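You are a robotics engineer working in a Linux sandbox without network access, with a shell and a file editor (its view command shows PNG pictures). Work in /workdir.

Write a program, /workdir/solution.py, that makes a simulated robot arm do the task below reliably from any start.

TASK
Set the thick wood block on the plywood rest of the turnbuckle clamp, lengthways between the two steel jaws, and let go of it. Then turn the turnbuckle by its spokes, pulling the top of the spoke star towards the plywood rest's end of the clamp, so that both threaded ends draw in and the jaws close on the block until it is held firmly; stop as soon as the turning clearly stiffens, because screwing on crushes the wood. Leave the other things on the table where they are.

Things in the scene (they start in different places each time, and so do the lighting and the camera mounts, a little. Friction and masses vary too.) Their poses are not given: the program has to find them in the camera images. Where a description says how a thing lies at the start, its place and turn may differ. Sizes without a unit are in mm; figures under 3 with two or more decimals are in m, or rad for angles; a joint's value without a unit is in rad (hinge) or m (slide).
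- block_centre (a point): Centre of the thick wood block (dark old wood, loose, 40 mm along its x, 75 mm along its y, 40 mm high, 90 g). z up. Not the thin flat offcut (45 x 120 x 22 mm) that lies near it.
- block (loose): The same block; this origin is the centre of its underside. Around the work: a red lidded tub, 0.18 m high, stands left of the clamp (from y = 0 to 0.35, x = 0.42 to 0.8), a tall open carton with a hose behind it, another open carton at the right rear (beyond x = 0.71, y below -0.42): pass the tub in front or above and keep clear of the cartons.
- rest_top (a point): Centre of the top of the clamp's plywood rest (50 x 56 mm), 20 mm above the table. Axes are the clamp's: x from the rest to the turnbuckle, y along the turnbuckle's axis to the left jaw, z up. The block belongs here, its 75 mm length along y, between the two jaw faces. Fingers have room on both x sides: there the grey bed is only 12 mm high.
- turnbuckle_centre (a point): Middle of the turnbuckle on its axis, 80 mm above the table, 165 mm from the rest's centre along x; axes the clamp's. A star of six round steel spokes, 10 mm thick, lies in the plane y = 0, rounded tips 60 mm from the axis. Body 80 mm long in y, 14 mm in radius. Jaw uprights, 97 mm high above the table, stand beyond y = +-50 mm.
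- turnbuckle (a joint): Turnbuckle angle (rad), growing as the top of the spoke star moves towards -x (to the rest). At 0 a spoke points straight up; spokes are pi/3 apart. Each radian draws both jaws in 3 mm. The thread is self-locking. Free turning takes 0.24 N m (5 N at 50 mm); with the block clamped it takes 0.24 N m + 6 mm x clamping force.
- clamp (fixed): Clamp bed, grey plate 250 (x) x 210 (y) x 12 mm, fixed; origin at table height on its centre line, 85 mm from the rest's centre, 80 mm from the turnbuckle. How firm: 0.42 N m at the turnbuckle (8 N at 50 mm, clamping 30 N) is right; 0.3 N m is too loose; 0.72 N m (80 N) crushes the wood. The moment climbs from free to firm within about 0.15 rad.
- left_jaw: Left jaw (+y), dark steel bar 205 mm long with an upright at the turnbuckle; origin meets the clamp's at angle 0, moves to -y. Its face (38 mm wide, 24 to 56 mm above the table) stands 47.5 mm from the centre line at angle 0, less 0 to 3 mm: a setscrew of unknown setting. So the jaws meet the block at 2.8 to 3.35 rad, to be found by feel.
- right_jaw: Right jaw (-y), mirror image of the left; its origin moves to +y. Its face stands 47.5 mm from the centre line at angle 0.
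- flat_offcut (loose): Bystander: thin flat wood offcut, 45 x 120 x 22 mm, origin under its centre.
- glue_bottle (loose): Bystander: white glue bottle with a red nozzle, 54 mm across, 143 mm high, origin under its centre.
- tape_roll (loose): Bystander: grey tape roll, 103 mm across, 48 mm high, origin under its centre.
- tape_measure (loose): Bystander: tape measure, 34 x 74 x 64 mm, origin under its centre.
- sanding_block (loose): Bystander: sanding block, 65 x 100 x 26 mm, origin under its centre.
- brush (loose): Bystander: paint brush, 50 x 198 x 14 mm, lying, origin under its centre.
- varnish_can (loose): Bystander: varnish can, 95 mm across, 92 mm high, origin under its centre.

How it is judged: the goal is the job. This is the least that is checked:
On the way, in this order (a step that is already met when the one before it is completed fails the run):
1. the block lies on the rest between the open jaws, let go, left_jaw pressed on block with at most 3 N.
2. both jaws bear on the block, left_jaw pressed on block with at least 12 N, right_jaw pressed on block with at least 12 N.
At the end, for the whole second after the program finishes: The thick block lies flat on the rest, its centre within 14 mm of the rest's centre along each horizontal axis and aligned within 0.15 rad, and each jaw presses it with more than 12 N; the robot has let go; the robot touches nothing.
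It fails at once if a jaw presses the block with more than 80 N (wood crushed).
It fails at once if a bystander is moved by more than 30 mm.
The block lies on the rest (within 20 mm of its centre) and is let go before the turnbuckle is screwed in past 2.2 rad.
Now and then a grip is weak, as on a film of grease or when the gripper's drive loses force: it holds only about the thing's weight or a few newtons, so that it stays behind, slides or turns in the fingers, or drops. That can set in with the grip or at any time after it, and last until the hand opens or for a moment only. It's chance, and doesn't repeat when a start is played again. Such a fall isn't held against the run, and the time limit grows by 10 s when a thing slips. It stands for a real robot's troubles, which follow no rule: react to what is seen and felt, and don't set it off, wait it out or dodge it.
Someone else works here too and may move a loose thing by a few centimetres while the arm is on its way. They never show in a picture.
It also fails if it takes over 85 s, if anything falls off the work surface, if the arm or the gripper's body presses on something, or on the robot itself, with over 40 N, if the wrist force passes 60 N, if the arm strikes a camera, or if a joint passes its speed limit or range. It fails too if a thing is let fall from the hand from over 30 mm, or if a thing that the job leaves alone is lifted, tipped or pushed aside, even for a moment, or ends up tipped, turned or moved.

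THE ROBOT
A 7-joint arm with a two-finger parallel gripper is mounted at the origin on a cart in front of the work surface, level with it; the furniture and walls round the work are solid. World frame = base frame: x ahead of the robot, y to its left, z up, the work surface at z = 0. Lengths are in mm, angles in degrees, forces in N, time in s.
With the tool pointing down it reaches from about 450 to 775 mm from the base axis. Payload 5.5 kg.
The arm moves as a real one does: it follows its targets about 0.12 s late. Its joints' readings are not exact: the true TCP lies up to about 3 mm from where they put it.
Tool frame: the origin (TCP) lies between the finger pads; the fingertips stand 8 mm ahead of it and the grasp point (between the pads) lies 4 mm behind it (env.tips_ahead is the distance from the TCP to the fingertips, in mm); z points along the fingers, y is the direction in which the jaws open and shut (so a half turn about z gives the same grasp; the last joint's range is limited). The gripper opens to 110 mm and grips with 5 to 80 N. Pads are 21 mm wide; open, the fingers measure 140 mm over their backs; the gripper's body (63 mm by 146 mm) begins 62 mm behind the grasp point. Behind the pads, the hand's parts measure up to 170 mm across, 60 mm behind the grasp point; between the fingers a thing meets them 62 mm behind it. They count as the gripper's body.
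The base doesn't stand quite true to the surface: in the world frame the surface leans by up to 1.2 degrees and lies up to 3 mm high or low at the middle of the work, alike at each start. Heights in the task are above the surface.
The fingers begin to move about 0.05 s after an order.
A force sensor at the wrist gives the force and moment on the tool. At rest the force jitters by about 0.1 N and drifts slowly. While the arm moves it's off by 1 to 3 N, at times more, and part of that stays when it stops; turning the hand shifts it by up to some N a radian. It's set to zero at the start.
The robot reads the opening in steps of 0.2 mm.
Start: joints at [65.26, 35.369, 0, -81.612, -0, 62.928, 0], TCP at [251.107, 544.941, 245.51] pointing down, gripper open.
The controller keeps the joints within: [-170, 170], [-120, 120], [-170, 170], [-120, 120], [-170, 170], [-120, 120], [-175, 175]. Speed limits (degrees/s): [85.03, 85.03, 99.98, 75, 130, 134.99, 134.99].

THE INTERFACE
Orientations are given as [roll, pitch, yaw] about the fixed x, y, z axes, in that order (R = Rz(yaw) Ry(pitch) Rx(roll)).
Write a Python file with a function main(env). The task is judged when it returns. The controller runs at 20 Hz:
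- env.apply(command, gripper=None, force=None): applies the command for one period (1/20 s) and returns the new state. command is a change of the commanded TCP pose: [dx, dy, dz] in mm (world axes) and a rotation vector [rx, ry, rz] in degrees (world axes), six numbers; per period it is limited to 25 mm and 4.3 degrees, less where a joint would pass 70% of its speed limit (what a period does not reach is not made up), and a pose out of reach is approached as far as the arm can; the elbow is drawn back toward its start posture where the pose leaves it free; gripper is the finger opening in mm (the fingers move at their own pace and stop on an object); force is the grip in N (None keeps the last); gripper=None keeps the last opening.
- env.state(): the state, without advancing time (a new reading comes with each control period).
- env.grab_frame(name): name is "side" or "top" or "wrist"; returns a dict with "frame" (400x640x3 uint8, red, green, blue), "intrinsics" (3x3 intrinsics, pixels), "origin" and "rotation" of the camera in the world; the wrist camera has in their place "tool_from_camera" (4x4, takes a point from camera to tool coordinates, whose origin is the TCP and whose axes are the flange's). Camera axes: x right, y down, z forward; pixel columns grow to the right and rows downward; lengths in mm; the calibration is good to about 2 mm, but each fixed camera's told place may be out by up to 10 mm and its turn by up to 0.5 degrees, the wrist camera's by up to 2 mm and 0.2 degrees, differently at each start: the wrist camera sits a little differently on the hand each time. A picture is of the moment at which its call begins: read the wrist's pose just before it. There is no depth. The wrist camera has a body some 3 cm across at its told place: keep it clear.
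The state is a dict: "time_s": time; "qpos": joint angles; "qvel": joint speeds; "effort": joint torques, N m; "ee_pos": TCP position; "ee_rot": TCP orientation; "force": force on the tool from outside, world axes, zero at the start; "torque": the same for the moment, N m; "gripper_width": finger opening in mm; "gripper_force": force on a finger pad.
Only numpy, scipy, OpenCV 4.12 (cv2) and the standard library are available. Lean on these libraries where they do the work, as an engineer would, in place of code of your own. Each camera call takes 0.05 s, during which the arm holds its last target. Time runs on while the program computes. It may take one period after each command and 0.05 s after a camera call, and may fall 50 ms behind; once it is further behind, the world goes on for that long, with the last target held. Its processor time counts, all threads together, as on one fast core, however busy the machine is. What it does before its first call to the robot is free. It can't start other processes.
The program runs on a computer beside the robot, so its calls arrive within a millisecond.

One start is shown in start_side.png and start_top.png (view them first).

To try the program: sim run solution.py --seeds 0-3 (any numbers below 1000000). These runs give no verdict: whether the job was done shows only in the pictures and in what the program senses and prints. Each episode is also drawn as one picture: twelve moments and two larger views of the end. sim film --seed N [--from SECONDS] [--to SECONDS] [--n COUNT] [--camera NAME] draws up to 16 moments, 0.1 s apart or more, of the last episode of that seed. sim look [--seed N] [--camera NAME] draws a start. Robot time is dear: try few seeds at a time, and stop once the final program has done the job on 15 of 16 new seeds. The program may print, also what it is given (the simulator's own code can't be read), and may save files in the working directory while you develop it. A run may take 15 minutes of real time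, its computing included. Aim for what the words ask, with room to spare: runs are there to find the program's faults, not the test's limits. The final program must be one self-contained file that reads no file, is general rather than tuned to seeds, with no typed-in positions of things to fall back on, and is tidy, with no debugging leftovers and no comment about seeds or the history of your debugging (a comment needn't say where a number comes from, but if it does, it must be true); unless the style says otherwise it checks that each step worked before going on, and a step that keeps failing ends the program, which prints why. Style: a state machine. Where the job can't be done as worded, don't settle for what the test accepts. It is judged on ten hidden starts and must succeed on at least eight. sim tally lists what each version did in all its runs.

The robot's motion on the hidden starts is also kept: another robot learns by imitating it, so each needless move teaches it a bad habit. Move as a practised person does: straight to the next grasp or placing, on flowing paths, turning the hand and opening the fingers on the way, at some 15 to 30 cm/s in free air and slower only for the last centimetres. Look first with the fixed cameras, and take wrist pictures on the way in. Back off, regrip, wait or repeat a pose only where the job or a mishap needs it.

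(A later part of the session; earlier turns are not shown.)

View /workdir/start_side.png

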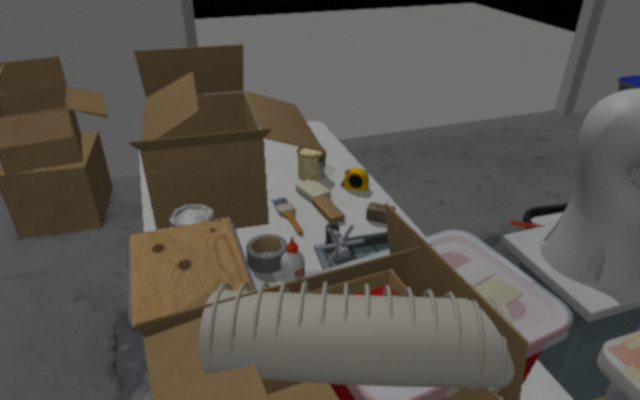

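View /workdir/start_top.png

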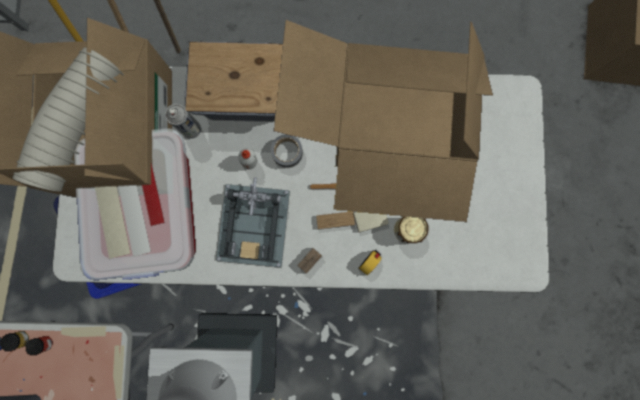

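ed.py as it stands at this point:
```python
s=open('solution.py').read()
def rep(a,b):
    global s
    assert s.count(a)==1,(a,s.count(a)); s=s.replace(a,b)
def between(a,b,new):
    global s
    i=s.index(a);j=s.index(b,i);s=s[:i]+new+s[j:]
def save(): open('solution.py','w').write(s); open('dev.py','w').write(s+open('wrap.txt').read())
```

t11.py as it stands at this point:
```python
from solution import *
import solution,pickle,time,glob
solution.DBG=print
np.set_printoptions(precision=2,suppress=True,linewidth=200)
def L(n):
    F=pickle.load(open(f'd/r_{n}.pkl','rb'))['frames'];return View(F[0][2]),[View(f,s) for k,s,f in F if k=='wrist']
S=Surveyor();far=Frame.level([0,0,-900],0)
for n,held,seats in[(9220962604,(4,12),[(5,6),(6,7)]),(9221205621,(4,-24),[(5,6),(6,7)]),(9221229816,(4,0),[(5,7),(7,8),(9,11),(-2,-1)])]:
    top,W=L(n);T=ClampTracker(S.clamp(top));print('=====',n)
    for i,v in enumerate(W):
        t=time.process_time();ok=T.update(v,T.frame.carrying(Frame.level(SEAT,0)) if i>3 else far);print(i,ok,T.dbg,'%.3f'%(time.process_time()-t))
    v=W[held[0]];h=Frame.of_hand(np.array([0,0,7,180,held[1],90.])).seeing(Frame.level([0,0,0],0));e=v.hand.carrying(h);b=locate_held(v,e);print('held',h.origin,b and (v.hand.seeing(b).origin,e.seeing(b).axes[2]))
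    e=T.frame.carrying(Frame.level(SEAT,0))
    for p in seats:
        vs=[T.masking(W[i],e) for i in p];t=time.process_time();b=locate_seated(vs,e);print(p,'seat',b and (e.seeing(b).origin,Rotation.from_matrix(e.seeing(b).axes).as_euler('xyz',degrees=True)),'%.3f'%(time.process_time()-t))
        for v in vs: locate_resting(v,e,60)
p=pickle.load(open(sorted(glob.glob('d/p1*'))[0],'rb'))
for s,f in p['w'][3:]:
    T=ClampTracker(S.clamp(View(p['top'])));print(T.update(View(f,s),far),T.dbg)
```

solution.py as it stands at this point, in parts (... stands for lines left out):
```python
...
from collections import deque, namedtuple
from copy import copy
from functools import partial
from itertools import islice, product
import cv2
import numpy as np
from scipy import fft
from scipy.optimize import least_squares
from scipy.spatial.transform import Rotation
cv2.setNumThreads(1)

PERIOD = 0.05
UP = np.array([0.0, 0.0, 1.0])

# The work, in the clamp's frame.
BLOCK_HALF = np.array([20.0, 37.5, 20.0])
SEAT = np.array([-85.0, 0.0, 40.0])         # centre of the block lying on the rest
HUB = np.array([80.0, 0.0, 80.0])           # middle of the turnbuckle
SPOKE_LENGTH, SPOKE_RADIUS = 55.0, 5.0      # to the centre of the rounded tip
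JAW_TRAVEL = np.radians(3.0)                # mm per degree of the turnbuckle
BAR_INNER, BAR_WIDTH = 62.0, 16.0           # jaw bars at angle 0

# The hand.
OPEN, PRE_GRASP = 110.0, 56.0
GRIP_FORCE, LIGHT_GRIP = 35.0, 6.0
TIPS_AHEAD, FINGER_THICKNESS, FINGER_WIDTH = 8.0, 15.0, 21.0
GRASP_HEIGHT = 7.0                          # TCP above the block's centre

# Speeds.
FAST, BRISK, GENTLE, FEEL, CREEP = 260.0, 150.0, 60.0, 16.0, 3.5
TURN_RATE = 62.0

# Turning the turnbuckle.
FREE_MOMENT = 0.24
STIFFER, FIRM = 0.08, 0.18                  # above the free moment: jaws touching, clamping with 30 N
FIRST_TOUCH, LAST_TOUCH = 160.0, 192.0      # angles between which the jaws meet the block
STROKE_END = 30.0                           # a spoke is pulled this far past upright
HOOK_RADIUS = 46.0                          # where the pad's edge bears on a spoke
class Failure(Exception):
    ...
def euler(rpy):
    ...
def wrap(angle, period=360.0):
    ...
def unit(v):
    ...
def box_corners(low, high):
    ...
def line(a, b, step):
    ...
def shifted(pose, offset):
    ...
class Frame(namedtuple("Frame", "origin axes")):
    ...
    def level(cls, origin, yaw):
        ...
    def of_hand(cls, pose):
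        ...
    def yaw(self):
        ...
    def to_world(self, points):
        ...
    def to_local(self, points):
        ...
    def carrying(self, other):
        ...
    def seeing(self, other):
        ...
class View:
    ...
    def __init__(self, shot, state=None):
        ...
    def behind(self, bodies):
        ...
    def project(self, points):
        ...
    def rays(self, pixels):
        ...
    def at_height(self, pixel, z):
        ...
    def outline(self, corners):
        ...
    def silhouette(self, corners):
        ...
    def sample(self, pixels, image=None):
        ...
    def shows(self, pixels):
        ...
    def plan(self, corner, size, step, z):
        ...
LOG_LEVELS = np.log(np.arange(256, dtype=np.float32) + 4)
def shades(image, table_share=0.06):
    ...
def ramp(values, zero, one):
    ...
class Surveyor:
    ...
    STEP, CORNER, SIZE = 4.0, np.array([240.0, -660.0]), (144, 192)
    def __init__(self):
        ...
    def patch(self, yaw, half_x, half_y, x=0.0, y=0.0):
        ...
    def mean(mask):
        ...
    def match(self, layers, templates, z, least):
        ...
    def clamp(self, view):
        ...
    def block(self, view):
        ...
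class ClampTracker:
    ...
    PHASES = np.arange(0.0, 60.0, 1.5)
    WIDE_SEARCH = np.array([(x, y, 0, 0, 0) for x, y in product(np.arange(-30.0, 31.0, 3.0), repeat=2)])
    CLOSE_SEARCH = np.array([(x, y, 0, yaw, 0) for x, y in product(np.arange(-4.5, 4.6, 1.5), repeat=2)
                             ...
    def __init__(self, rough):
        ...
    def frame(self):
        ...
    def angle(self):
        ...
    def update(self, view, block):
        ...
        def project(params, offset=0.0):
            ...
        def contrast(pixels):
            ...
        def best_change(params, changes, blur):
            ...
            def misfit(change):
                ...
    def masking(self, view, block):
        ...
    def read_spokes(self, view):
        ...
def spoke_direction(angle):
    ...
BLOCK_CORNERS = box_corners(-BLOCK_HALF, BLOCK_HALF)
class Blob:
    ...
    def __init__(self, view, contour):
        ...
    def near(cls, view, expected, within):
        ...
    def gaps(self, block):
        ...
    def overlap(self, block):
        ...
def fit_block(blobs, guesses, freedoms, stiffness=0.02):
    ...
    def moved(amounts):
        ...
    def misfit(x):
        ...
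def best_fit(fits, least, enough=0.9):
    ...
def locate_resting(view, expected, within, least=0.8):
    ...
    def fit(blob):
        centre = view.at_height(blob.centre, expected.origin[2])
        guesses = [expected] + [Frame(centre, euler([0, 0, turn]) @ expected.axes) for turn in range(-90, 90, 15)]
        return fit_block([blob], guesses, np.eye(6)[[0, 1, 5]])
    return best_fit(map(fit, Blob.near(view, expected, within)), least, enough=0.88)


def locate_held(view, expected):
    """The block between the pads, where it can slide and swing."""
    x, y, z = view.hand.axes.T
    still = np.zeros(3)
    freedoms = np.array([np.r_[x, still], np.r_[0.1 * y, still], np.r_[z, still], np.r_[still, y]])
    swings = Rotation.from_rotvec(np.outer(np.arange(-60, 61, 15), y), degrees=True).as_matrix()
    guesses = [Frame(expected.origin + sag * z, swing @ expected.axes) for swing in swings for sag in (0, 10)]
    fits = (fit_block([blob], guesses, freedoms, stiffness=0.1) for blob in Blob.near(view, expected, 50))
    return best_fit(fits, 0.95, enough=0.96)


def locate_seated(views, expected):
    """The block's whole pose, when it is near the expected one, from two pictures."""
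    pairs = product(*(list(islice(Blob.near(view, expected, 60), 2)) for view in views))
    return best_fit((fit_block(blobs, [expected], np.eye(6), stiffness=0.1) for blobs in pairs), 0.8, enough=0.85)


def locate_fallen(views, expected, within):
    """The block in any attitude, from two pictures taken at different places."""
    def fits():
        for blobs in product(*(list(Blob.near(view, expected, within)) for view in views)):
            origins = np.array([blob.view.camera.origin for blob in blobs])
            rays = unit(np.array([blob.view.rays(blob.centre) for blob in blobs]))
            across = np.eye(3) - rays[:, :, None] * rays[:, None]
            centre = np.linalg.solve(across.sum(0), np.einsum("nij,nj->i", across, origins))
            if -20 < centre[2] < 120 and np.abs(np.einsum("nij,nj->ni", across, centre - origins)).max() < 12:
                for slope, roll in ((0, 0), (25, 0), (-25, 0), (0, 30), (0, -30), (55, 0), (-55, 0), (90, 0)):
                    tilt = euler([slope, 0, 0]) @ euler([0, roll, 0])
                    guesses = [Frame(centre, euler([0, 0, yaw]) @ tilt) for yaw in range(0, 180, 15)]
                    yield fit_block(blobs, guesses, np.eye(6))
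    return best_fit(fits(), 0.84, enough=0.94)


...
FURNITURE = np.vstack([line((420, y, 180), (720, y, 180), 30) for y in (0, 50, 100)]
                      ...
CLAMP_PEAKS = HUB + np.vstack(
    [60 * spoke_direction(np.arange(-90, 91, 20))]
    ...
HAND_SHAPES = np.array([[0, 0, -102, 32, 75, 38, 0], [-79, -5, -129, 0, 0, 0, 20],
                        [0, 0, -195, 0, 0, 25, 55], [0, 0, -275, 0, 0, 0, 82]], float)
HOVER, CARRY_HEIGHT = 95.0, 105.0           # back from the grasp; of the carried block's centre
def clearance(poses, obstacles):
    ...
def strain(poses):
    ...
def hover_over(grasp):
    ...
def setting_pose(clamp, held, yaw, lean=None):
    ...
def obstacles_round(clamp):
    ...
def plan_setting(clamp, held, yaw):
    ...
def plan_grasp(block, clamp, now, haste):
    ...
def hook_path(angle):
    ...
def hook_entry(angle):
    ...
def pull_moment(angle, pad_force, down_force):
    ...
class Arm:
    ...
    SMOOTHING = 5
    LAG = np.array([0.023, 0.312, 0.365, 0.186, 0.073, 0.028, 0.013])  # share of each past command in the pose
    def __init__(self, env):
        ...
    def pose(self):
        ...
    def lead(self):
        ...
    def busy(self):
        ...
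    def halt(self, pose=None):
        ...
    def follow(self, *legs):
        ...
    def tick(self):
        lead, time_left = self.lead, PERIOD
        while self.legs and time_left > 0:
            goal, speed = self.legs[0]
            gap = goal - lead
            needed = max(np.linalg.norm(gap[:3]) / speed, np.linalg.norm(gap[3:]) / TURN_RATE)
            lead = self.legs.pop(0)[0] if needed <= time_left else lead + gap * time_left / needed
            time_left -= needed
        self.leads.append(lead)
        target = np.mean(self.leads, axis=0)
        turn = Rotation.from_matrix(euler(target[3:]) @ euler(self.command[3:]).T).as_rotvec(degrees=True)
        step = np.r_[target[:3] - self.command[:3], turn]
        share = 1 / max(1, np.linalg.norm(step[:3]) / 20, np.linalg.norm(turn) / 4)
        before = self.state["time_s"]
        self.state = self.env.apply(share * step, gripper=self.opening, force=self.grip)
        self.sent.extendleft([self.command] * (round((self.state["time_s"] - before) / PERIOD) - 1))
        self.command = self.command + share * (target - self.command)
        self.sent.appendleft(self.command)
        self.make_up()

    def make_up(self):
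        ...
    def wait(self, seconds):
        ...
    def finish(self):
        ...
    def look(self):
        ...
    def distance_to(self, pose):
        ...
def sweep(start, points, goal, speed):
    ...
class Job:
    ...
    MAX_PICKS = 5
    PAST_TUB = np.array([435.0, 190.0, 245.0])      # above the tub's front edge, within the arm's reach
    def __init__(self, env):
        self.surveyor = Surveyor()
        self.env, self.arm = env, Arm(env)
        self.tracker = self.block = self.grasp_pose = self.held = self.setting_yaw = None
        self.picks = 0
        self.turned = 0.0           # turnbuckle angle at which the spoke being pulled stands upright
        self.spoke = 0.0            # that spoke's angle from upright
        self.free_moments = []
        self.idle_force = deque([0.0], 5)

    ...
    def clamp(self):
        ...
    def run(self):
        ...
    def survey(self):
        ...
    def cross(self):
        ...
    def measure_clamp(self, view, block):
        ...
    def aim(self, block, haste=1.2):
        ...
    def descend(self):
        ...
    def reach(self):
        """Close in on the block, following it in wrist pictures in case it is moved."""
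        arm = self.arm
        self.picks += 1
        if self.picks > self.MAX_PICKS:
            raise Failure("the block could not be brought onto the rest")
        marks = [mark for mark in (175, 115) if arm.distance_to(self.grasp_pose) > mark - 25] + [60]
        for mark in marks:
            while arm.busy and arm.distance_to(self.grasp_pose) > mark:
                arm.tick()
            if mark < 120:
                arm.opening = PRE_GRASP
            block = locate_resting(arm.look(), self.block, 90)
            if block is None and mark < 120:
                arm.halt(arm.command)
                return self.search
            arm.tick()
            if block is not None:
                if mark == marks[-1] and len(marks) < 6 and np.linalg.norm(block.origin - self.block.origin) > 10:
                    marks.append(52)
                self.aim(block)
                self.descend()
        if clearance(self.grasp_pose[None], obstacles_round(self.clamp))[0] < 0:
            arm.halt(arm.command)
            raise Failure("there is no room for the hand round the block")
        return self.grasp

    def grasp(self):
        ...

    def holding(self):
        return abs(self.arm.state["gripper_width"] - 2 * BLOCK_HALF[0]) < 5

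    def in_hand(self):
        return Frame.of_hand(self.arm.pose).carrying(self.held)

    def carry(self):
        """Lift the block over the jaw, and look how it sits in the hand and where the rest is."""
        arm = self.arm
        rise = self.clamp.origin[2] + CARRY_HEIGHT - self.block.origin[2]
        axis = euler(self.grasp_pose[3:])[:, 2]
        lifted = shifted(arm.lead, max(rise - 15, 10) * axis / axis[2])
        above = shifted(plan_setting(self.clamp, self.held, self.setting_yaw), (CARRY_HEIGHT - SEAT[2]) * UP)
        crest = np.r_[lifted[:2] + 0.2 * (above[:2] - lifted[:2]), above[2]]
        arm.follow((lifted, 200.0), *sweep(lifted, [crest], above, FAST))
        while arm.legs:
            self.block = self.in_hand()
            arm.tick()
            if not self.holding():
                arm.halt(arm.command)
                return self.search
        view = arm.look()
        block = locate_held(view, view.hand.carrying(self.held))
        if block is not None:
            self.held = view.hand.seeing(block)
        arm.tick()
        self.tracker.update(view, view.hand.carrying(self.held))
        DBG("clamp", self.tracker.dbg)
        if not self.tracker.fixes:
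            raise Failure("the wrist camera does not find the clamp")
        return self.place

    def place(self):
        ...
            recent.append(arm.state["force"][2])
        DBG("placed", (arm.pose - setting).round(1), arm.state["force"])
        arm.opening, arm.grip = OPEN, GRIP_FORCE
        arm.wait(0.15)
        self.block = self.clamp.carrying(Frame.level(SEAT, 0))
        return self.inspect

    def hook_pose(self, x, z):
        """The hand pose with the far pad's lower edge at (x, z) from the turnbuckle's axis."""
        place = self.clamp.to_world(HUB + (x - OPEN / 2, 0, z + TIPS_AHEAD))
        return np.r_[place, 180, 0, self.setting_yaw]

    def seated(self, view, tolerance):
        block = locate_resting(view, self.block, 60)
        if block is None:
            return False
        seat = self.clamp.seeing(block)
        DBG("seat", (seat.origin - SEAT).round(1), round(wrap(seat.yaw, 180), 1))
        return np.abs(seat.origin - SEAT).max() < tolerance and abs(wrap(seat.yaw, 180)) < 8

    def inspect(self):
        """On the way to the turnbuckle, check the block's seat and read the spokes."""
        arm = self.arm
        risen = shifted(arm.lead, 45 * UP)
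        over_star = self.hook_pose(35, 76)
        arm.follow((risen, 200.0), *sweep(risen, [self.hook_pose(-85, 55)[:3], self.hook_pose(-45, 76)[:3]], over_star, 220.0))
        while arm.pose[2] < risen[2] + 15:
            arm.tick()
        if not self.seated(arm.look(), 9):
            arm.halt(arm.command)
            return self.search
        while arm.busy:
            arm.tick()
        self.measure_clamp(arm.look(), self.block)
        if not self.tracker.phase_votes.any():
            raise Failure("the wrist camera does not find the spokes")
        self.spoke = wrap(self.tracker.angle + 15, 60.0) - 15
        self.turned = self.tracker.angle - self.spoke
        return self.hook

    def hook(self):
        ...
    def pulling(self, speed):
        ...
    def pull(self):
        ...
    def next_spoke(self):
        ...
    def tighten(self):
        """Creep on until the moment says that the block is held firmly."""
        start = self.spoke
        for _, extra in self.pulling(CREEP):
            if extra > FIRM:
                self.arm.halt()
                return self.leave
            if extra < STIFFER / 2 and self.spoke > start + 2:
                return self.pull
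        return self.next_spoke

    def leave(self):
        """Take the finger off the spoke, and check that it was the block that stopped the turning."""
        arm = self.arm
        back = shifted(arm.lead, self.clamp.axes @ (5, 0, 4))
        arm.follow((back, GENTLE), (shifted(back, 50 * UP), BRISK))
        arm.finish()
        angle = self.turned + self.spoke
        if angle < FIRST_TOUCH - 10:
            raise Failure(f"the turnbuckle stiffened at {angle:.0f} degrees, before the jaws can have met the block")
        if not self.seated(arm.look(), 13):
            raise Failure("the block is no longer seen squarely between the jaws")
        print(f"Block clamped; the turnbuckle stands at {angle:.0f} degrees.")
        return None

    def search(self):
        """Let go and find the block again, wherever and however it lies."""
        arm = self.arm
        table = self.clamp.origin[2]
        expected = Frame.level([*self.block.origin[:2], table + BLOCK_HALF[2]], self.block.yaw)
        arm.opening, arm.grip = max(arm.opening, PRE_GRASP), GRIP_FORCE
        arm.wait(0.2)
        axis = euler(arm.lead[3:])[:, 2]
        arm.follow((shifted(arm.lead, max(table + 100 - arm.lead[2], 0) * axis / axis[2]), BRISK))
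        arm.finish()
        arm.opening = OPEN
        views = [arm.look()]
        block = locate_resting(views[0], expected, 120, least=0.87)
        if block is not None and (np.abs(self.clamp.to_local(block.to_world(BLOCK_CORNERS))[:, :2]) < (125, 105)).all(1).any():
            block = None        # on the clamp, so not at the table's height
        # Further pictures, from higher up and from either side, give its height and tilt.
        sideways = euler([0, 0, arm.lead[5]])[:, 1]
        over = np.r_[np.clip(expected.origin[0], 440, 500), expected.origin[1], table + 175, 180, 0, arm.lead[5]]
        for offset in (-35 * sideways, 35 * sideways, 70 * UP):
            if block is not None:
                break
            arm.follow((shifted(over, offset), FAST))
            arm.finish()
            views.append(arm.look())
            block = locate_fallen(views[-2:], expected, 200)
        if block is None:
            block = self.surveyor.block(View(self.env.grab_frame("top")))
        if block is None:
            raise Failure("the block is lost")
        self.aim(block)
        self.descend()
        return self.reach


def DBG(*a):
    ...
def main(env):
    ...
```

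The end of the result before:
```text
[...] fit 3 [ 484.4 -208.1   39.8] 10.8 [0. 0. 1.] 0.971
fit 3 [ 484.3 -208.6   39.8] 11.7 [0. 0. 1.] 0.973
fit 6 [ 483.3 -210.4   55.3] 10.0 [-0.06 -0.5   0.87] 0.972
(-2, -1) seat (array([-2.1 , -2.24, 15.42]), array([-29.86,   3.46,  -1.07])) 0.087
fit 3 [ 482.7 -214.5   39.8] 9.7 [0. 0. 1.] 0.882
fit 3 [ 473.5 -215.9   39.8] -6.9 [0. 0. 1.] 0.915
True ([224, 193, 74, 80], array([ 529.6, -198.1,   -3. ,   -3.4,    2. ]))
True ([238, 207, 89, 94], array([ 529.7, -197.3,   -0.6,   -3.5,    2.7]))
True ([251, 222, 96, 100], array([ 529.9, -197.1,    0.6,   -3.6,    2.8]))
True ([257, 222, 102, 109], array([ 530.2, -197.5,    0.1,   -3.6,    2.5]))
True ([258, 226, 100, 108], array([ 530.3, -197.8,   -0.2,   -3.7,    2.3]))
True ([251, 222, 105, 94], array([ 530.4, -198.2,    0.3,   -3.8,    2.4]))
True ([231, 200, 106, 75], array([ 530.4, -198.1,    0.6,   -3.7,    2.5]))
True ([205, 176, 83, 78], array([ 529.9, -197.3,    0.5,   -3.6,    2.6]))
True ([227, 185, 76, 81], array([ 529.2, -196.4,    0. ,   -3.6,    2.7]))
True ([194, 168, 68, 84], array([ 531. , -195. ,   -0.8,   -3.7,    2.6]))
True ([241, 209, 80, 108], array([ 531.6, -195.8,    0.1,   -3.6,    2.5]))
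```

```bash
cd /workdir; python3 - <<'E'
from ed import *
between('def locate_held(','def locate_fallen(','''def locate_held(view, expected):
    """The block between the pads: it is taken to have swung only if sliding does not explain the picture."""
    blobs = list(islice(Blob.near(view, expected, 50), 2))
    slides = np.c_[view.hand.axes.T, np.zeros((3, 3))]
    block = best_fit((fit_block([blob], [expected], slides, stiffness=0.1) for blob in blobs), 0.955)
    if block is not None:
        return block
    pivot = view.hand.axes[:, 1]
    swings = Rotation.from_rotvec(np.outer((-15, 15, -35, 35, -60, 60), pivot), degrees=True).as_matrix()
    return best_fit((fit_block([blob], [Frame(expected.origin, swing @ expected.axes)], np.vstack([slides, [0, 0, 0, *pivot]]))
                     for blob in blobs for swing in swings), 0.965, enough=0.98)


def locate_seated(views, expected):
    """The block near the expected pose, but perhaps with one end up, from two pictures."""
    freedoms = np.vstack([np.eye(6)[[0, 1, 2, 5]], [0, 0, 0, *expected.axes[:, 0]]])
    pairs = product(*(list(islice(Blob.near(view, expected, 60), 2)) for view in views))
    return best_fit((fit_block(blobs, [expected], freedoms, stiffness=0.1) for blobs in pairs), 0.8)


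''')
rep('''SEAT = np.array([-85.0, 0.0, 40.0])         # centre of the block lying on the rest''','''SEAT = np.array([-85.0, -0.75, 40.0])       # block's centre on the rest, midway between the jaws' faces''')
rep('np.linalg.norm(gap[3:]) / TURN_RATE)','np.linalg.norm(gap[3:] / TURN_RATES))')
rep('TURN_RATE = 62.0','TURN_RATES = np.array([30.0, 30.0, 62.0])   # roll, pitch, yaw')
rep('block = locate_resting(arm.look(), self.block, 90)','block = locate_resting(self.tracker.masking(arm.look(), self.block), self.block, 90)')
rep('''        self.picks = 0
''','''        self.picks = self.snags = 0
        self.seat_shift = np.zeros(3)
''')
between('    def carry(self):','    def hook_pose(','''    def move_holding(self, arrived):
        """Go on until arrived() is true; stops and returns False if the block leaves the fingers."""
        arm = self.arm
        while arm.busy and not arrived():
            self.block = self.in_hand()
            arm.tick()
            if not self.holding():
                arm.halt(arm.command)
                return False
        return True

    def setting(self):
        return shifted(plan_setting(self.clamp, self.held, self.setting_yaw), self.seat_shift)

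    def carry(self):
        """Lift the block and take it over the jaw to above the rest."""
        arm = self.arm
        rise = self.clamp.origin[2] + CARRY_HEIGHT - self.in_hand().origin[2]
        axis = euler(arm.lead[3:])[:, 2]
        lifted = shifted(arm.lead, max(rise - 15, 10) * axis / axis[2])
        above = shifted(self.setting(), (CARRY_HEIGHT - SEAT[2]) * UP)
        crest = np.r_[lifted[:2] + 0.2 * (above[:2] - lifted[:2]), above[2]]
        ready = shifted(above, -12 * UP)
        arm.follow((lifted, 200.0), *sweep(lifted, [crest], above, FAST), (ready, GENTLE))
        if not self.move_holding(lambda: not arm.legs and np.abs(arm.pose - ready).max() < 12):
            return self.search
        return self.align

    def align(self):
        """One picture shows both how the block sits in the hand and where the jaws are."""
        arm = self.arm
        view = arm.look()
        block = locate_held(view, view.hand.carrying(self.held))
        if block is not None:
            self.held = view.hand.seeing(block)
            length = self.clamp.seeing(block).axes[:, 1]
            if self.snags and abs(length[2]) > 0.07:    # a jaw has pushed one end up: aim further from it
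                self.seat_shift = self.seat_shift - 2.5 * np.sign(length[1] * length[2]) * self.clamp.axes[:, 1]
        arm.tick()
        self.measure_clamp(view, view.hand.carrying(self.held))
        if not self.tracker.fixes:
            raise Failure("the wrist camera does not find the clamp")
        return self.place

    def place(self):
        """Lower the block between the jaws until the rest bears it, then let go."""
        arm = self.arm
        setting = self.setting()
        DBG("setting", setting.round(1), self.held.origin.round(1))
        arm.follow((shifted(setting, 48 * UP), 100.0), (shifted(setting, 12 * UP), 90.0),
                   (shifted(setting, 3 * UP), GENTLE), (shifted(setting, -9 * UP), 20.0))
        forces = [arm.state["force"][2]]

        def height():
            return arm.pose[2] - setting[2]

        def borne():
            forces.append(arm.state["force"][2])
            if height() < 26:   # the arm is stiff: a light grip lets the block slide and settle rather than jam
                arm.grip = LIGHT_GRIP
            load = forces[-1] - np.median(forces)
            return load > 2.2 if height() < 4 else load > 6 and height() > 24 and self.snags < 2

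        if not self.move_holding(borne):
            return self.search
        arm.halt()
        DBG("placed", (arm.pose - setting).round(1), arm.state["force"])
        arm.grip = GRIP_FORCE
        if height() > 20:       # caught on a jaw
            self.snags += 1
            arm.follow((shifted(setting, 55 * UP), BRISK))
            return self.align if self.move_holding(lambda: False) else self.search
        arm.opening = OPEN
        arm.wait(0.15)
        self.block = self.clamp.carrying(Frame.level(SEAT, 0))
        return self.inspect

''')
between('    def seated(self','    def inspect(','''    def seated(self, block, tolerance):
        if block is None:
            return False
        seat = self.clamp.seeing(block)
        DBG("seat", (seat.origin - SEAT).round(1), round(wrap(seat.yaw, 180), 1), seat.axes[2, 1].round(2))
        return (np.abs(seat.origin - SEAT).max() < tolerance and abs(wrap(seat.yaw, 180)) < 8
                and abs(seat.axes[2, 1]) < np.sin(np.radians(11)))

''')
between('        if not self.seated(arm.look(), 9)','        if not self.tracker.phase_votes','''        views = [arm.look()]
        while arm.legs or arm.distance_to(over_star) > 20:
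            arm.tick()
        views.append(arm.look())
        self.measure_clamp(views[1], self.block)
        if not self.seated(locate_seated([self.tracker.masking(view, self.block) for view in views], self.block), 10):
            return self.search
''')
rep('if not self.seated(arm.look(), 13):','if not self.seated(locate_resting(self.tracker.masking(arm.look(), self.block), self.block, 60), 14):')
rep('''        start = self.spoke
        for _, extra in self.pulling(CREEP):
            if extra > FIRM:
                self.arm.halt()
                return self.leave
            if extra < STIFFER / 2 and self.spoke > start + 2:
''','''        for felt, (_, extra) in enumerate(self.pulling(CREEP)):
            if extra > FIRM:
                self.arm.halt()
                return self.leave
            if extra < STIFFER / 2 and felt > 12:       # a false alarm
''')
rep('            block = locate_fallen(views[-2:], expected, 200)','''            block = locate_fallen([self.tracker.masking(view, expected) for view in views[-2:]], expected, 200)''')
save()
E
python3 t11.py | grep -E -A1 -B1 'held|seat \(' | grep -v '^[0-9]'; sed -i "s/not in ('M','H','lost')/not in ('M','H','lost','STATE','plan')/" wrap.txt; cat solution.py wrap.txt > dev.py; sim run dev.py --seeds 1; sim run dev.py --seeds 23;  sim run dev.py --seeds 8-9
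```

```text
fit 3 [ 475.7 -234.6  105.8] 163.0 [ 0. -0.  1.] 0.984
held [ 1.46 -0.    6.85] (array([ 2.61, -0.09,  7.22]), array([-0., -0.,  1.]))
fit 5 [ 476.4 -181.7   40.8] -12.6 [-0.   -0.01  1.  ] 0.964
(5, 6) seat (array([ 0.74, -0.15,  0.69]), array([-0.53,  0.  ,  0.01])) 0.049
fit 3 [ 476.3 -182.5   40.1] -12.4 [0. 0. 1.] 0.986
--
fit 5 [ 473.4 -182.4   35.9] -12.3 [-0.   -0.02  1.  ] 0.968
(6, 7) seat (array([-2.04, -1.45, -4.15]), array([-1.13,  0.  ,  0.33])) 0.045
fit 3 [ 476.  -180.7   40.1] -13.1 [0. 0. 1.] 0.956
--
fit 3 [ 482.3 -202.2  104. ] -22.4 [-0. -0.  1.] 0.985
held [-2.85 -0.    6.39] (array([-1.2 , -0.  ,  7.67]), array([ 0., -0.,  1.]))
fit 5 [ 468.9 -174.5   41. ] -11.0 [ 0.   -0.03  1.  ] 0.963
(5, 6) seat (array([ 1.14, -3.75,  1.58]), array([-1.52, -0.  , -0.18])) 0.045
fit 3 [ 469.2 -173.5   39.4] -11.4 [0. 0. 1.] 0.987
--
fit 5 [ 464.2 -166.3   30.7] -14.9 [-0.    0.11  0.99] 0.945
(6, 7) seat (array([-5.  ,  3.48, -8.76]), array([ 6.43,  0.23, -4.12])) 0.050
fit 3 [ 467.9 -173.4   39.4] -11.2 [0. 0. 1.] 0.947
--
fit 3 [ 479.5 -250.6  105.6] -176.1 [ 0. -0.  1.] 0.992
held [ 0. -0.  7.] (array([0.25, 1.85, 6.71]), array([-0.,  0.,  1.]))
fit 5 [ 484.6 -208.6   39.2] 11.6 [-0.   -0.01  1.  ] 0.976
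(5, 7) seat (array([-0.41,  0.08, -0.68]), array([-0.45,  0.  ,  0.55])) 0.034
fit 3 [ 484.6 -207.8   39.8] 11.8 [0. 0. 1.] 0.978
--
fit 5 [ 483.4 -206.5   44.2] 12.3 [0.   0.08 1.  ] 0.965
(7, 8) seat (array([-1.21,  2.39,  4.4 ]), array([ 4.77, -0.05,  1.27])) 0.038
fit 3 [ 484.4 -208.3   39.8] 11.5 [0. 0. 1.] 0.982
--
fit 5 [ 484.4 -208.6   39.5] 11.3 [-0. -0.  1.] 0.964
(9, 11) seat (array([-0.61,  0.14, -0.38]), array([-0.14,  0.  ,  0.22])) 0.032
fit 3 [ 484.4 -208.1   39.8] 10.8 [0. 0. 1.] 0.971
--
fit 5 [ 483.7 -210.4   55.3] 11.5 [-0.   -0.49  0.87] 0.965
(-2, -1) seat (array([-1.68, -1.54, 15.48]), array([-29.55,   0.13,   0.49])) 0.046
fit 3 [ 482.7 -214.5   39.8] 9.7 [0. 0. 1.] 0.882
seed 1: ran (17.55 s)
  peaks (forces smoothed over 0.04 s; joint_speed as a share of its limit): {'wrist_N': 50.02, 'joint_speed': 0.54}
  printed:
    Block clamped; the turnbuckle stands at 171 degrees.
    d/r_9221497293 T=16.2 slow: [(3.45, 76), (4.3, 120), (7.3, 64), (10.05, 68)]
    0.00 [ 560. -180.    0.] 9.999999999999998 [ 460. -400.   20.] 157.5
    3.50 clamp True ([260, 225, 80, 101], array([ 568.7, -191.7,   -0.2,   11.2,    4.4])) 16.5 76 [84.]
    3.80 fit 3 [ 464.7 -415.3   19.8] 155.7 [0. 0. 1.] 0.965
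    4.20 fit 3 [ 465.2 -414.1   19.8] 155.7 [0. 0. 1.] 0.972
    4.65 fit 3 [ 465.3 -414.2   19.8] 155.5 [0. 0. 1.] 0.968
    5.80 grip 39.93 35.002285838127136 [-1.    0.98  7.41]
    7.20 fit 3 [ 483.3 -214.9  100.5] -169.8 [-0. -0.  1.] 0.991
    7.40 clamp True ([184, 145, 51, 73], array([ 569. , -192.4,   -0. ,   11.2,    4. ])) 16.5 76 [84. 76.]
    7.40 setting [ 485.7 -209.3   47.8  180.     0.   281.2] [0.3 1.9 7.8]
    8.45 placed [ 0.1 -0.  -1.9  0.  -0.   0. ] [-0.73  1.6  10.69]
    10.00 clamp True ([203, 159, 55, 82], array([ 568.2, -191.7,   -0.5,   10.9,    4.1])) 16.5 76 [84. 76. 77.]
    10.00 fit 5 [ 484.1 -208.8   40.3] 11.6 [-0.   -0.02  1.  ] 0.959
    10.00 seat [-0.9 -0.2  0.8] 0.7 -0.02
    16.20 fit 3 [ 484.2 -212.1   40. ] 10.2 [0. 0. 1.] 0.909
    16.20 seat [-1.4 -3.4  0.5] -0.7 0.0
seed 1 drawn, picture: /workdir/pics/film_10_1.png
1 run
seed 23: ran (6.0 s)
  peaks (forces smoothed over 0.04 s; joint_speed as a share of its limit): {'wrist_N': 3.54, 'joint_speed': 0.32}; upsets: ['block was moved 27 mm at 3.5 s']
  printed:
    Stopped: there is no room for the hand round the block
    d/r_9221535131 T=4.7 slow: [(0.1, 124), (3.35, 184), (4.0, 347), (4.05, 68), (4.3, 81), (4.7, 316)]
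    0.00 [ 596. -224.    0.] -9.999999999999998 [ 580. -416.   20.] 0.0
    3.40 clamp True ([260, 221, 93, 106], array([ 599.8, -217.8,    1.5,  -10. ,    3.8])) 16.5 76 [72.]
    3.90 fit 3 [ 607.1 -393.6   21.5] 8.5 [0. 0. 1.] 0.974
    4.15 fit 3 [ 607.1 -393.1   21.5] 8.5 [0. 0. 1.] 0.973
    4.60 fit 3 [ 606.6 -392.9   21.5] 8.6 [0. 0. 1.] 0.983
seed 23 drawn, picture: /workdir/pics/film_11_23.png
1 run
seed 8: ran (24.51 s, 1.76 s of it while the program computed)
  peaks (forces smoothed over 0.04 s; joint_speed as a share of its limit): {'wrist_N': 4.14, 'joint_speed': 0.65}; upsets: ['block was moved 16 mm at 4.1 s']
  printed:
    Stopped: the block could not be brought onto the rest
    d/r_9221677830 T=23.1 slow: [(4.25, 84), (5.69, 1553), (6.29, 68), (8.04, 76), (10.24, 84), (13.21, 408), (14.27, 1788), (21.46, 1420), (22.61, 3082)]
    0.00 [ 524. -188.    0.] 8.0 [ 428. -508.   20.] 119.99999999999999
    3.45 clamp True ([255, 224, 78, 106], array([ 526.4, -186.6,   -0.5,    6.8,    0.7])) 22.5 22 [14.]
    5.25 fit 6 [ 527.1 -656.1  -48.9] 50.3 [-0.43 -0.18  0.89] 0.262
    5.25 fit 6 [ 526.1 -650.4  -43.4] 47.5 [-0.41  0.05  0.91] 0.247
    5.25 fit 6 [ 555.5 -717.8 -131.3] -155.8 [ 0.18 -0.    0.98] 0.39
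    5.25 fit 6 [ 536.3 -657.3  -53.1] 28.8 [-0.23 -0.39  0.89] 0.316
    5.25 fit 6 [ 548.7 -701.6 -111.4] -91.8 [-0.93 -0.3  -0.2 ] 0.37
    5.25 fit 6 [ 541.2 -719.7 -120.4] 122.5 [ 0.68 -0.49  0.53] 0.327
    5.25 fit 6 [ 564.2 -613.4   55.3] 164.7 [-0.7  -0.59  0.41] 0.099
    5.25 fit 6 [ 569.4 -689.4  -11.6] 36.7 [-0.25  0.9  -0.36] 0.136
    5.25 fit 6 [ 572.7 -649.1   -8.3] 74.5 [-0.46 -0.7   0.55] 0.669
    5.25 fit 6 [ 571.  -641.2    0.3] 88.3 [-0.53  0.76 -0.37] 0.665
    5.25 fit 6 [ 574.1 -643.6    1.6] 69.8 [-0.44  0.35  0.82] 0.665
    5.25 fit 6 [ 572.3 -646.2   -5.1] 151.8 [ 0.48 -0.69  0.54] 0.672
    5.25 fit 6 [ 571.3 -625.3   52.4] 38.0 [-0.32 -0.22  0.92] 0.421
    5.25 fit 6 [ 571.5 -649.8   -7.7] 70.1 [-0.53  0.75 -0.4 ] 0.669
    5.25 fit 6 [ 569.9 -617.7   68.4] 36.0 [-0.25 -0.83  0.5 ] 0.389
    5.25 fit 6 [ 568.8 -635.5   18.9] 56.3 [-0.51 -0.41 -0.76] 0.607
    5.25 fit 6 [ 528.1 -654.9  -50.8] 45.0 [-0.39 -0.14  0.91] 0.253
    5.25 fit 6 [ 528.2 -655.3  -51.1] 44.4 [-0.39 -0.01  0.92] 0.25
    5.25 fit 6 [ 561.4 -734.  -151.6] -159.7 [0.13 0.19 0.97] 0.421
    5.25 fit 6 [ 537.4 -658.6  -54.7] 33.4 [-0.19 -0.42  0.89] 0.314
    5.25 fit 6 [ 556.8 -717.5 -126.9] -82.1 [-0.84 -0.52 -0.15] 0.429
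    5.25 fit 6 [ 563.6 -727.5 -120.6] 124.1 [-0.51 -0.85  0.15] 0.594
    5.25 fit 6 [ 577.3 -656.3  -23. ] -154.2 [-0.45 -0.7   0.56] 0.193
    5.25 fit 6 [ 568.  -684.5   -9.3] 38.1 [-0.28  0.95 -0.14] 0.135
    8.74 fit 3 [ 380.9 -373.5   19.5] -1.3 [0. 0. 1.] 0.539
    13.04 fit 6 [ 493.  -574.8   86.3] 67.9 [ 0.38 -0.48  0.79] 0.064
    13.04 fit 6 [ 503.7 -546.4   95.1] 101.9 [ 0.83 -0.55  0.1 ] 0.072
    13.04 fit 6 [ 496.  -574.6   77.7] 52.6 [ 0.15 -0.52  0.84] 0.07
    13.04 fit 6 [ 545.  -550.4   68.9] 97.4 [ 0.21 -0.98 -0.04] 0.066
    13.04 fit 6 [ 511.9 -541.7  105.3] -177.4 [-0.11 -0.91  0.4 ] 0.092
    13.04 fit 6 [ 510.3 -549.6  109.2] -79.8 [ 0.65  0.76 -0.05] 0.092
    13.04 fit 6 [ 508.1 -526.1  119. ] 7.5 [ 0.1  -0.48 -0.87] 0.059
    13.04 fit 6 [ 498.7 -595.2   98.8] 91.7 [0.72 0.53 0.44] 0.065
    13.71 fit 6 [ 534.3 -646.8  -59.5] 22.6 [-0.09 -0.04  0.99] 0.285
    13.71 fit 6 [ 520.1 -661.7  -46.7] 95.5 [0.88 0.02 0.48] 0.26
    13.71 fit 6 [ 551.  -701.7 -106.4] 19.2 [-0.   -0.55  0.83] 0.375
    13.71 fit 6 [ 535.7 -649.   -61.5] 19.2 [-0.09 -0.2   0.97] 0.299
    13.71 fit 6 [ 542.8 -673.2  -95.7] 89.7 [ 0.99 -0.11  0.04] 0.348
    13.71 fit 6 [ 540.3 -655.    -7.7] 20.4 [-0.07  0.84  0.53] 0.347
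    13.71 fit 6 [ 547.4 -668.3  -12.2] 23.9 [-0.09 -0.77  0.63] 0.217
    13.71 fit 6 [ 550.5 -671.    -1.6] 25.7 [-0.12  0.99 -0.08] 0.162
    13.71 fit 6 [ 559.6 -614.7   49.6] 8.7 [-0.38  0.79  0.48] 0.357
    13.71 fit 6 [ 565.6 -631.9   10.2] 5.6 [-0.49  0.7   0.53] 0.384
    13.71 fit 6 [ 576.2 -631.4   -9.4] 91.3 [-0.45 -0.19  0.87] 0.419
    13.71 fit 6 [ 571.7 -641.4  -34.7] -77.4 [-0.95 -0.02 -0.31] 0.429
    13.71 fit 6 [ 569.7 -645.4  -33. ] 71.8 [0.84 0.22 0.5 ] 0.455
    13.71 fit 6 [ 577.1 -703.5 -115.8] -21.9 [-0.82  0.28  0.5 ] 0.305
    13.71 fit 6 [ 571.  -643.6  -28.8] 152.8 [ 0.71 -0.49  0.51] 0.456
    13.71 fit 6 [ 571.6 -642.2  -27.5] -35.7 [-0.77  0.39  0.51] 0.456
    13.71 fit 6 [ 576.5 -641.5   -3.4] 70.6 [-0.8  -0.05  0.6 ] 0.424
    13.71 fit 6 [ 576.8 -641.1   -0.6] 71.7 [-0.71 -0.01  0.71] 0.425
    13.71 fit 6 [ 573.4 -631.5   20.2] 49.0 [-0.68 -0.18  0.71] 0.388
    13.71 fit 6 [ 571.7 -632.7   28.8] 37.7 [-0.61 -0.09  0.79] 0.351
    13.71 fit 6 [ 572.4 -630.4   36.6] 55.4 [ 0.16 -0.67  0.72] 0.315
    13.71 fit 6 [ 567.  -627.1   17.5] -9.1 [-0.51  0.76  0.39] 0.454
    13.71 fit 6 [ 574.7 -638.4    7.7] 50.8 [0.54 0.36 0.77] 0.443
    13.71 fit 6 [ 567.2 -627.9   16.8] -9.2 [-0.53  0.76  0.38] 0.452
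    13.71 fit 6 [ 571.  -625.8   24.6] 38.9 [0.47 0.51 0.72] 0.677
    13.71 fit 6 [ 571.8 -627.7   21.3] 39.9 [0.48 0.49 0.73] 0.679
    13.71 fit 6 [ 575.6 -636.6    7.9] 40.5 [0.56 0.42 0.72] 0.66
    13.71 fit 6 [ 568.2 -618.    28.8] 90.2 [-0.42 -0.25  0.87] 0.699
    13.71 fit 6 [ 571.4 -626.8   22.8] 39.3 [0.48 0.5  0.72] 0.678
    13.71 fit 6 [ 563.  -617.8   31. ] -5.7 [-0.39  0.79  0.48] 0.71
    13.71 fit 6 [ 563.8 -618.7   28. ] 173.1 [ 0.41 -0.79  0.46] 0.713
    13.71 fit 6 [ 566.6 -620.7   22.4] 87.2 [-0.47  0.79 -0.39] 0.714
    16.62 fit 3 [ 366.8 -374.4   19.5] 12.6 [0. 0. 1.] 0.644
    21.07 fit 6 [ 521.1 -647.2  -26.3] 54.1 [-0.47 -0.45  0.76] 0.291
    21.07 fit 6 [ 528.5 -626.4  -11.2] 22.7 [-0.12  0.21  0.97] 0.264
    21.07 fit 6 [ 513.5 -640.   -13.4] 6.6 [-0.61 -0.56  0.55] 0.159
    21.07 fit 6 [ 531.1 -653.9  -45.7] 31.0 [-0.29 -0.26  0.92] 0.34
    21.07 fit 6 [ 536.  -697.5  -93.1] -79.3 [-0.8  -0.44 -0.41] 0.381
    21.07 fit 6 [ 533.4 -649.   -12.7] -9.6 [0.26 0.77 0.59] 0.4
    21.07 fit 6 [ 568.8 -665.    -4. ] -168.8 [-0.85 -0.33  0.41] 0.219
    21.07 fit 6 [ 566.  -676.5  -12.1] -59.9 [-0.36  0.84  0.4 ] 0.215
    21.07 fit 6 [ 523.9 -645.9  -26.2] 50.7 [-0.41 -0.38  0.83] 0.295
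    21.07 fit 6 [ 540.8 -683.3  -85.7] 26.1 [-0.22  0.07  0.97] 0.369
    21.07 fit 6 [ 531.4 -654.   -39.4] 38.4 [-0.36 -0.5   0.79] 0.33
    21.07 fit 6 [ 529.5 -649.1  -38.7] 34.8 [-0.33 -0.27  0.9 ] 0.319
    21.07 fit 6 [ 543.4 -695.3  -94.6] -77.1 [-0.8  -0.54 -0.26] 0.402
    21.07 fit 6 [ 557.  -710.5  -91.4] -49.9 [0.55 0.81 0.21] 0.672
    21.07 fit 6 [ 568.8 -694.   -38.4] -156.8 [-0.95 -0.1   0.3 ] 0.273
    21.07 fit 6 [ 516.6 -641.4  -13.3] -35.1 [-0.24  0.81  0.54] 0.281
    21.07 fit 6 [ 565.6 -609.3   50.2] 27.8 [0.53 0.55 0.65] 0.794
    21.07 fit 6 [ 569.5 -620.2   33.8] 37.4 [0.51 0.46 0.72] 0.803
    21.07 fit 6 [ 567.6 -606.6   66.9] 36.8 [ 0.04 -0.4   0.91] 0.53
    21.07 fit 6 [ 566.9 -610.1   48.2] 86.2 [-0.64  0.54  0.55] 0.789
    21.07 fit 6 [ 569.9 -620.3   33.4] 38.3 [0.49 0.46 0.74] 0.803
    21.07 fit 6 [ 558.7 -605.5   52.6] -11.3 [-0.22  0.76  0.61] 0.798
    21.07 fit 6 [ 558.7 -605.8   52.2] 168.5 [ 0.21 -0.76  0.62] 0.799
    21.07 fit 6 [ 565.3 -619.6   30.3] 19.1 [-0.38  0.88  0.27] 0.747
    21.07 fit 6 [ 531.6 -650.8  -40. ] 31.2 [-0.25 -0.39  0.89] 0.33
    21.07 fit 6 [ 529.2 -620.4    2.8] 15.1 [-0.03  0.41  0.91] 0.245
    21.07 fit 6 [ 513.4 -641.3  -11.7] 13.4 [-0.62 -0.54  0.57] 0.16
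    21.07 fit 6 [ 531.7 -658.8  -51.6] 33.7 [-0.26 -0.24  0.94] 0.331
    21.07 fit 6 [ 540.5 -705.3 -106.5] -88.9 [-0.85 -0.41 -0.34] 0.408
    21.07 fit 6 [ 535.7 -655.   -22.2] -11.4 [0.28 0.82 0.49] 0.431
    21.07 fit 6 [ 569.  -681.8  -22.3] -169.4 [-0.91 -0.22  0.34] 0.245
    21.07 fit 6 [ 510.1 -638.6   -7.3] -42.7 [-0.49  0.66  0.56] 0.236
    21.07 fit 6 [ 526.6 -645.8  -33.6] 39.7 [-0.37 -0.18  0.91] 0.294
    21.07 fit 6 [ 532.1 -652.   -42.3] 31.7 [-0.29  0.16  0.94] 0.308
    21.07 fit 6 [ 533.2 -657.8  -45.8] 40.2 [-0.31 -0.54  0.79] 0.326
    21.07 fit 6 [ 534.7 -642.9  -10.7] 46.4 [-0.38 -0.12  0.92] 0.253
    21.07 fit 6 [ 543.7 -695.7  -95.6] -80.0 [-0.78 -0.57 -0.24] 0.391
    21.07 fit 6 [ 526.6 -656.6  -30.3] -29.4 [0.04 0.86 0.52] 0.352
    21.07 fit 6 [ 569.3 -704.5  -53.8] -173.7 [-0.93 -0.21  0.31] 0.296
    21.07 fit 6 [ 516.2 -638.7  -14.6] -61.9 [-0.64  0.58  0.51] 0.254
    21.91 fit 6 [ 525.2 -606.1    4.9] 17.9 [-0.05 -0.1   0.99] 0.237
    21.91 fit 6 [ 522.6 -614.6   -2.2] 23.8 [ 0.27 -0.47  0.84] 0.204
    21.91 fit 6 [ 521.  -635.2  -19.7] -125.9 [ 0.39 -0.24 -0.89] 0.293
    21.91 fit 6 [ 539.  -619.6   28. ] 73.6 [-0.45 -0.02  0.89] 0.219
    21.91 fit 6 [ 549.5 -558.6   81.2] 92.6 [ 0.71 -0.7  -0.04] 0.08
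    21.91 fit 6 [ 526.2 -630.6  -15.4] -48.7 [-0.02  0.95  0.31] 0.329
    21.91 fit 6 [ 558.9 -628.6  -15. ] 130.7 [-0.41 -0.8  -0.43] 0.271
    21.91 fit 6 [ 542.5 -663.1   23.3] -21.1 [0.34 0.52 0.78] 0.148
    21.91 fit 6 [ 524.1 -613.1   -2.7] 23.3 [-0.08 -0.04  1.  ] 0.239
    21.91 fit 6 [ 522.3 -604.7   15.3] 21.3 [-0.09 -0.44  0.89] 0.228
    21.91 fit 6 [ 534.6 -633.6   13.8] 22.1 [-0.09 -0.47  0.88] 0.249
    21.91 fit 6 [ 538.2 -619.1   28.7] 72.9 [-0.46 -0.02  0.89] 0.211
    21.91 fit 6 [ 517.4 -649.7  -31.7] 75.7 [-0.47 -0.39  0.79] 0.274
    21.91 fit 6 [ 525.6 -607.9   37.5] 17.7 [-0.06  0.85  0.53] 0.293
    21.91 fit 6 [ 547.6 -607.1    1.3] 141.2 [-0.35 -0.86 -0.38] 0.2
    21.91 fit 6 [ 533.8 -637.7   35.4] 10.5 [0.01 0.98 0.18] 0.237
    21.91 fit 6 [ 568.  -630.3   11.3] 83.8 [-0.4   0.06  0.92] 0.484
    21.91 fit 6 [ 575.9 -628.3   21. ] 70.8 [-0.56  0.3   0.77] 0.418
    21.91 fit 6 [ 571.  -627.9   25.4] 47.3 [-0.57 -0.3   0.76] 0.387
    21.91 fit 6 [ 569.9 -619.8   46.4] 47.4 [-0.03 -0.28  0.96] 0.326
    21.91 fit 6 [ 549.3 -561.2   79.7] 15.4 [ 0.09 -0.46  0.88] 0.258
    21.91 fit 6 [ 547.6 -567.1   74.5] 10.4 [-0.04  1.   -0.02] 0.29
    21.91 fit 6 [ 552.4 -566.9   71.1] -180.0 [-0.03 -0.97 -0.26] 0.271
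    21.91 fit 6 [ 572.6 -629.4   24.5] -34.7 [-0.92  0.38 -0.01] 0.372
    21.91 fit 6 [ 569.  -621.    25.8] 29.7 [0.7  0.52 0.49] 0.732
    21.91 fit 6 [ 569.1 -620.6   25.9] 29.8 [0.7  0.53 0.48] 0.738
    21.91 fit 6 [ 573.2 -637.5    2.5] 62.0 [0.29 0.07 0.95] 0.666
    21.91 fit 6 [ 567.  -617.5   29.2] 91.7 [-0.48 -0.22  0.85] 0.742
    21.91 fit 6 [ 570.9 -623.9   21.1] 25.0 [0.71 0.53 0.46] 0.725
    21.91 fit 6 [ 568.9 -619.3   28.6] 25.7 [0.69 0.55 0.46] 0.74
    21.91 fit 6 [ 562.8 -618.    29. ] 167.6 [ 0.45 -0.75  0.49] 0.747
    21.91 fit 6 [ 562.3 -596.8   62.2] 41.5 [-0.07  0.95  0.31] 0.64
    21.91 fit 6 [ 572.6 -616.7   32.4] 76.9 [-0.45  0.12  0.89] 0.409
    21.91 fit 6 [ 574.7 -618.9   29.6] 76.2 [-0.44  0.51  0.74] 0.423
    21.91 fit 6 [ 573.4 -636.    19.9] 45.9 [-0.52 -0.11  0.84] 0.362
    21.91 fit 6 [ 574.2 -636.9    3.6] 64.7 [ 0.24 -0.21  0.95] 0.414
    21.91 fit 6 [ 571.2 -615.    64.2] 44.3 [-0.25 -0.3   0.92] 0.247
    21.91 fit 6 [ 553.  -580.9   77.3] 12.5 [0.02 0.89 0.46] 0.374
    21.91 fit 6 [ 552.2 -580.8   77. ] -166.2 [ 0.01 -0.89  0.46] 0.375
    21.91 fit 6 [ 568.9 -632.4   14. ] -64.0 [0.11 0.83 0.54] 0.437
    21.91 fit 6 [ 523.4 -608.7    4.9] 23.3 [-0.11  0.06  0.99] 0.23
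    21.91 fit 6 [ 505.4 -614.6   36.4] 55.5 [0.72 0.43 0.55] 0.179
    21.91 fit 6 [ 553.2 -713.5 -128.9] -160.7 [0.07 0.2  0.98] 0.46
    21.91 fit 6 [ 520.4 -633.   -14.2] 54.7 [-0.4  -0.23  0.89] 0.284
    21.91 fit 6 [ 524.4 -617.    -4.8] 115.2 [ 0.66 -0.72  0.2 ] 0.248
    21.91 fit 6 [ 512.4 -634.8    5.4] 37.0 [0.69 0.52 0.51] 0.242
    21.91 fit 6 [ 507.8 -611.5   35.7] 97.9 [ 0.97 -0.04 -0.23] 0.164
    21.91 fit 6 [ 560.6 -662.4    6.7] 39.7 [-0.26  0.93 -0.24] 0.194
    21.91 fit 6 [ 522.3 -606.6    9.4] 22.6 [-0.09 -0.26  0.96] 0.226
    21.91 fit 6 [ 502.9 -602.2   57.6] 48.6 [0.57 0.55 0.6 ] 0.149
    21.91 fit 6 [ 554.6 -717.8 -128.4] -159.6 [ 0.07 -0.23  0.97] 0.457
    21.91 fit 6 [ 534.  -631.3    4.1] 62.5 [-0.41 -0.11  0.91] 0.246
    21.91 fit 6 [ 519.6 -590.7   36.6] 109.1 [ 0.81 -0.58 -0.01] 0.173
    21.91 fit 6 [ 510.2 -629.9   14.2] 40.9 [0.66 0.58 0.48] 0.205
    21.91 fit 6 [ 508.9 -614.7   33.3] 93.6 [ 0.97 -0.07 -0.24] 0.174
    21.91 fit 6 [ 554.3 -645.8   33.4] 25.6 [-0.22  0.97 -0.12] 0.172
seed 9: ran (19.15 s)
  peaks (forces smoothed over 0.04 s; joint_speed as a share of its limit): {'wrist_N': 43.17, 'joint_speed': 0.65}; upsets: ['block was moved 22 mm at 3.8 s']
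  printed:
    Block clamped; the turnbuckle stands at 167 degrees.
    d/r_9221618063 T=17.8 slow: [(0.1, 64), (3.05, 236), (3.95, 311), (4.35, 107), (4.8, 384), (7.9, 64), (10.55, 369)]
    0.00 [632. -88.   0.] 8.0 [ 416. -392.   20.] 89.99999999999999
    3.10 clamp True ([211, 189, 69, 110], array([624.6, -95.5,  -1.3,   6.6,   3.9])) 0.0 60 [74.]
    3.85 fit 3 [ 398.1 -395.5   18.7] 13.9 [0. 0. 1.] 0.336
    3.85 fit 3 [ 386.7 -413.7   18.7] 88.8 [0. 0. 1.] 0.925
    4.25 fit 3 [ 388.2 -410.4   18.7] 91.2 [0. 0. 1.] 0.94
    4.70 fit 3 [ 388.9 -409.1   18.7] 91.6 [0. 0. 1.] 0.981
    5.85 grip 39.93 34.979950189590454 [-3.21  0.79  8.91]
    7.80 fit 3 [ 536.9 -112.9  102.8] 8.5 [0. 0. 1.] 0.989
    8.00 clamp True ([160, 128, 39, 56], array([623.3, -95. ,  -1.8,   6.4,   4.1])) 12.0 72 [74. 78.]
    8.00 setting [ 538.8 -104.5   43.2  180.    -0.    96.6] [-0.8 -0.5  5. ]
    8.95 placed [-0.1 -0.   0.9  0.  -0.  -0. ] [-3.74  0.83  1.26]
    10.50 clamp True ([202, 158, 62, 76], array([622.3, -94.4,  -1.4,   6.6,   4.1])) 10.5 70 [74. 78. 78.]
    10.50 fit 5 [ 539.2 -105.4   40.5] 7.5 [-0.   -0.05  1.  ] 0.96
    10.50 seat [ 1.2 -0.7  1.9] 0.9 -0.05
    17.80 fit 3 [ 536.6 -102.4   38.2] 6.8 [0. 0. 1.] 0.917
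    17.80 seat [-1.1  2.6 -0.3] 0.2 0.0
seed 8 drawn, picture: /workdir/pics/film_13_8.png
seed 9 drawn, picture: /workdir/pics/film_13_9.png
2 run
```

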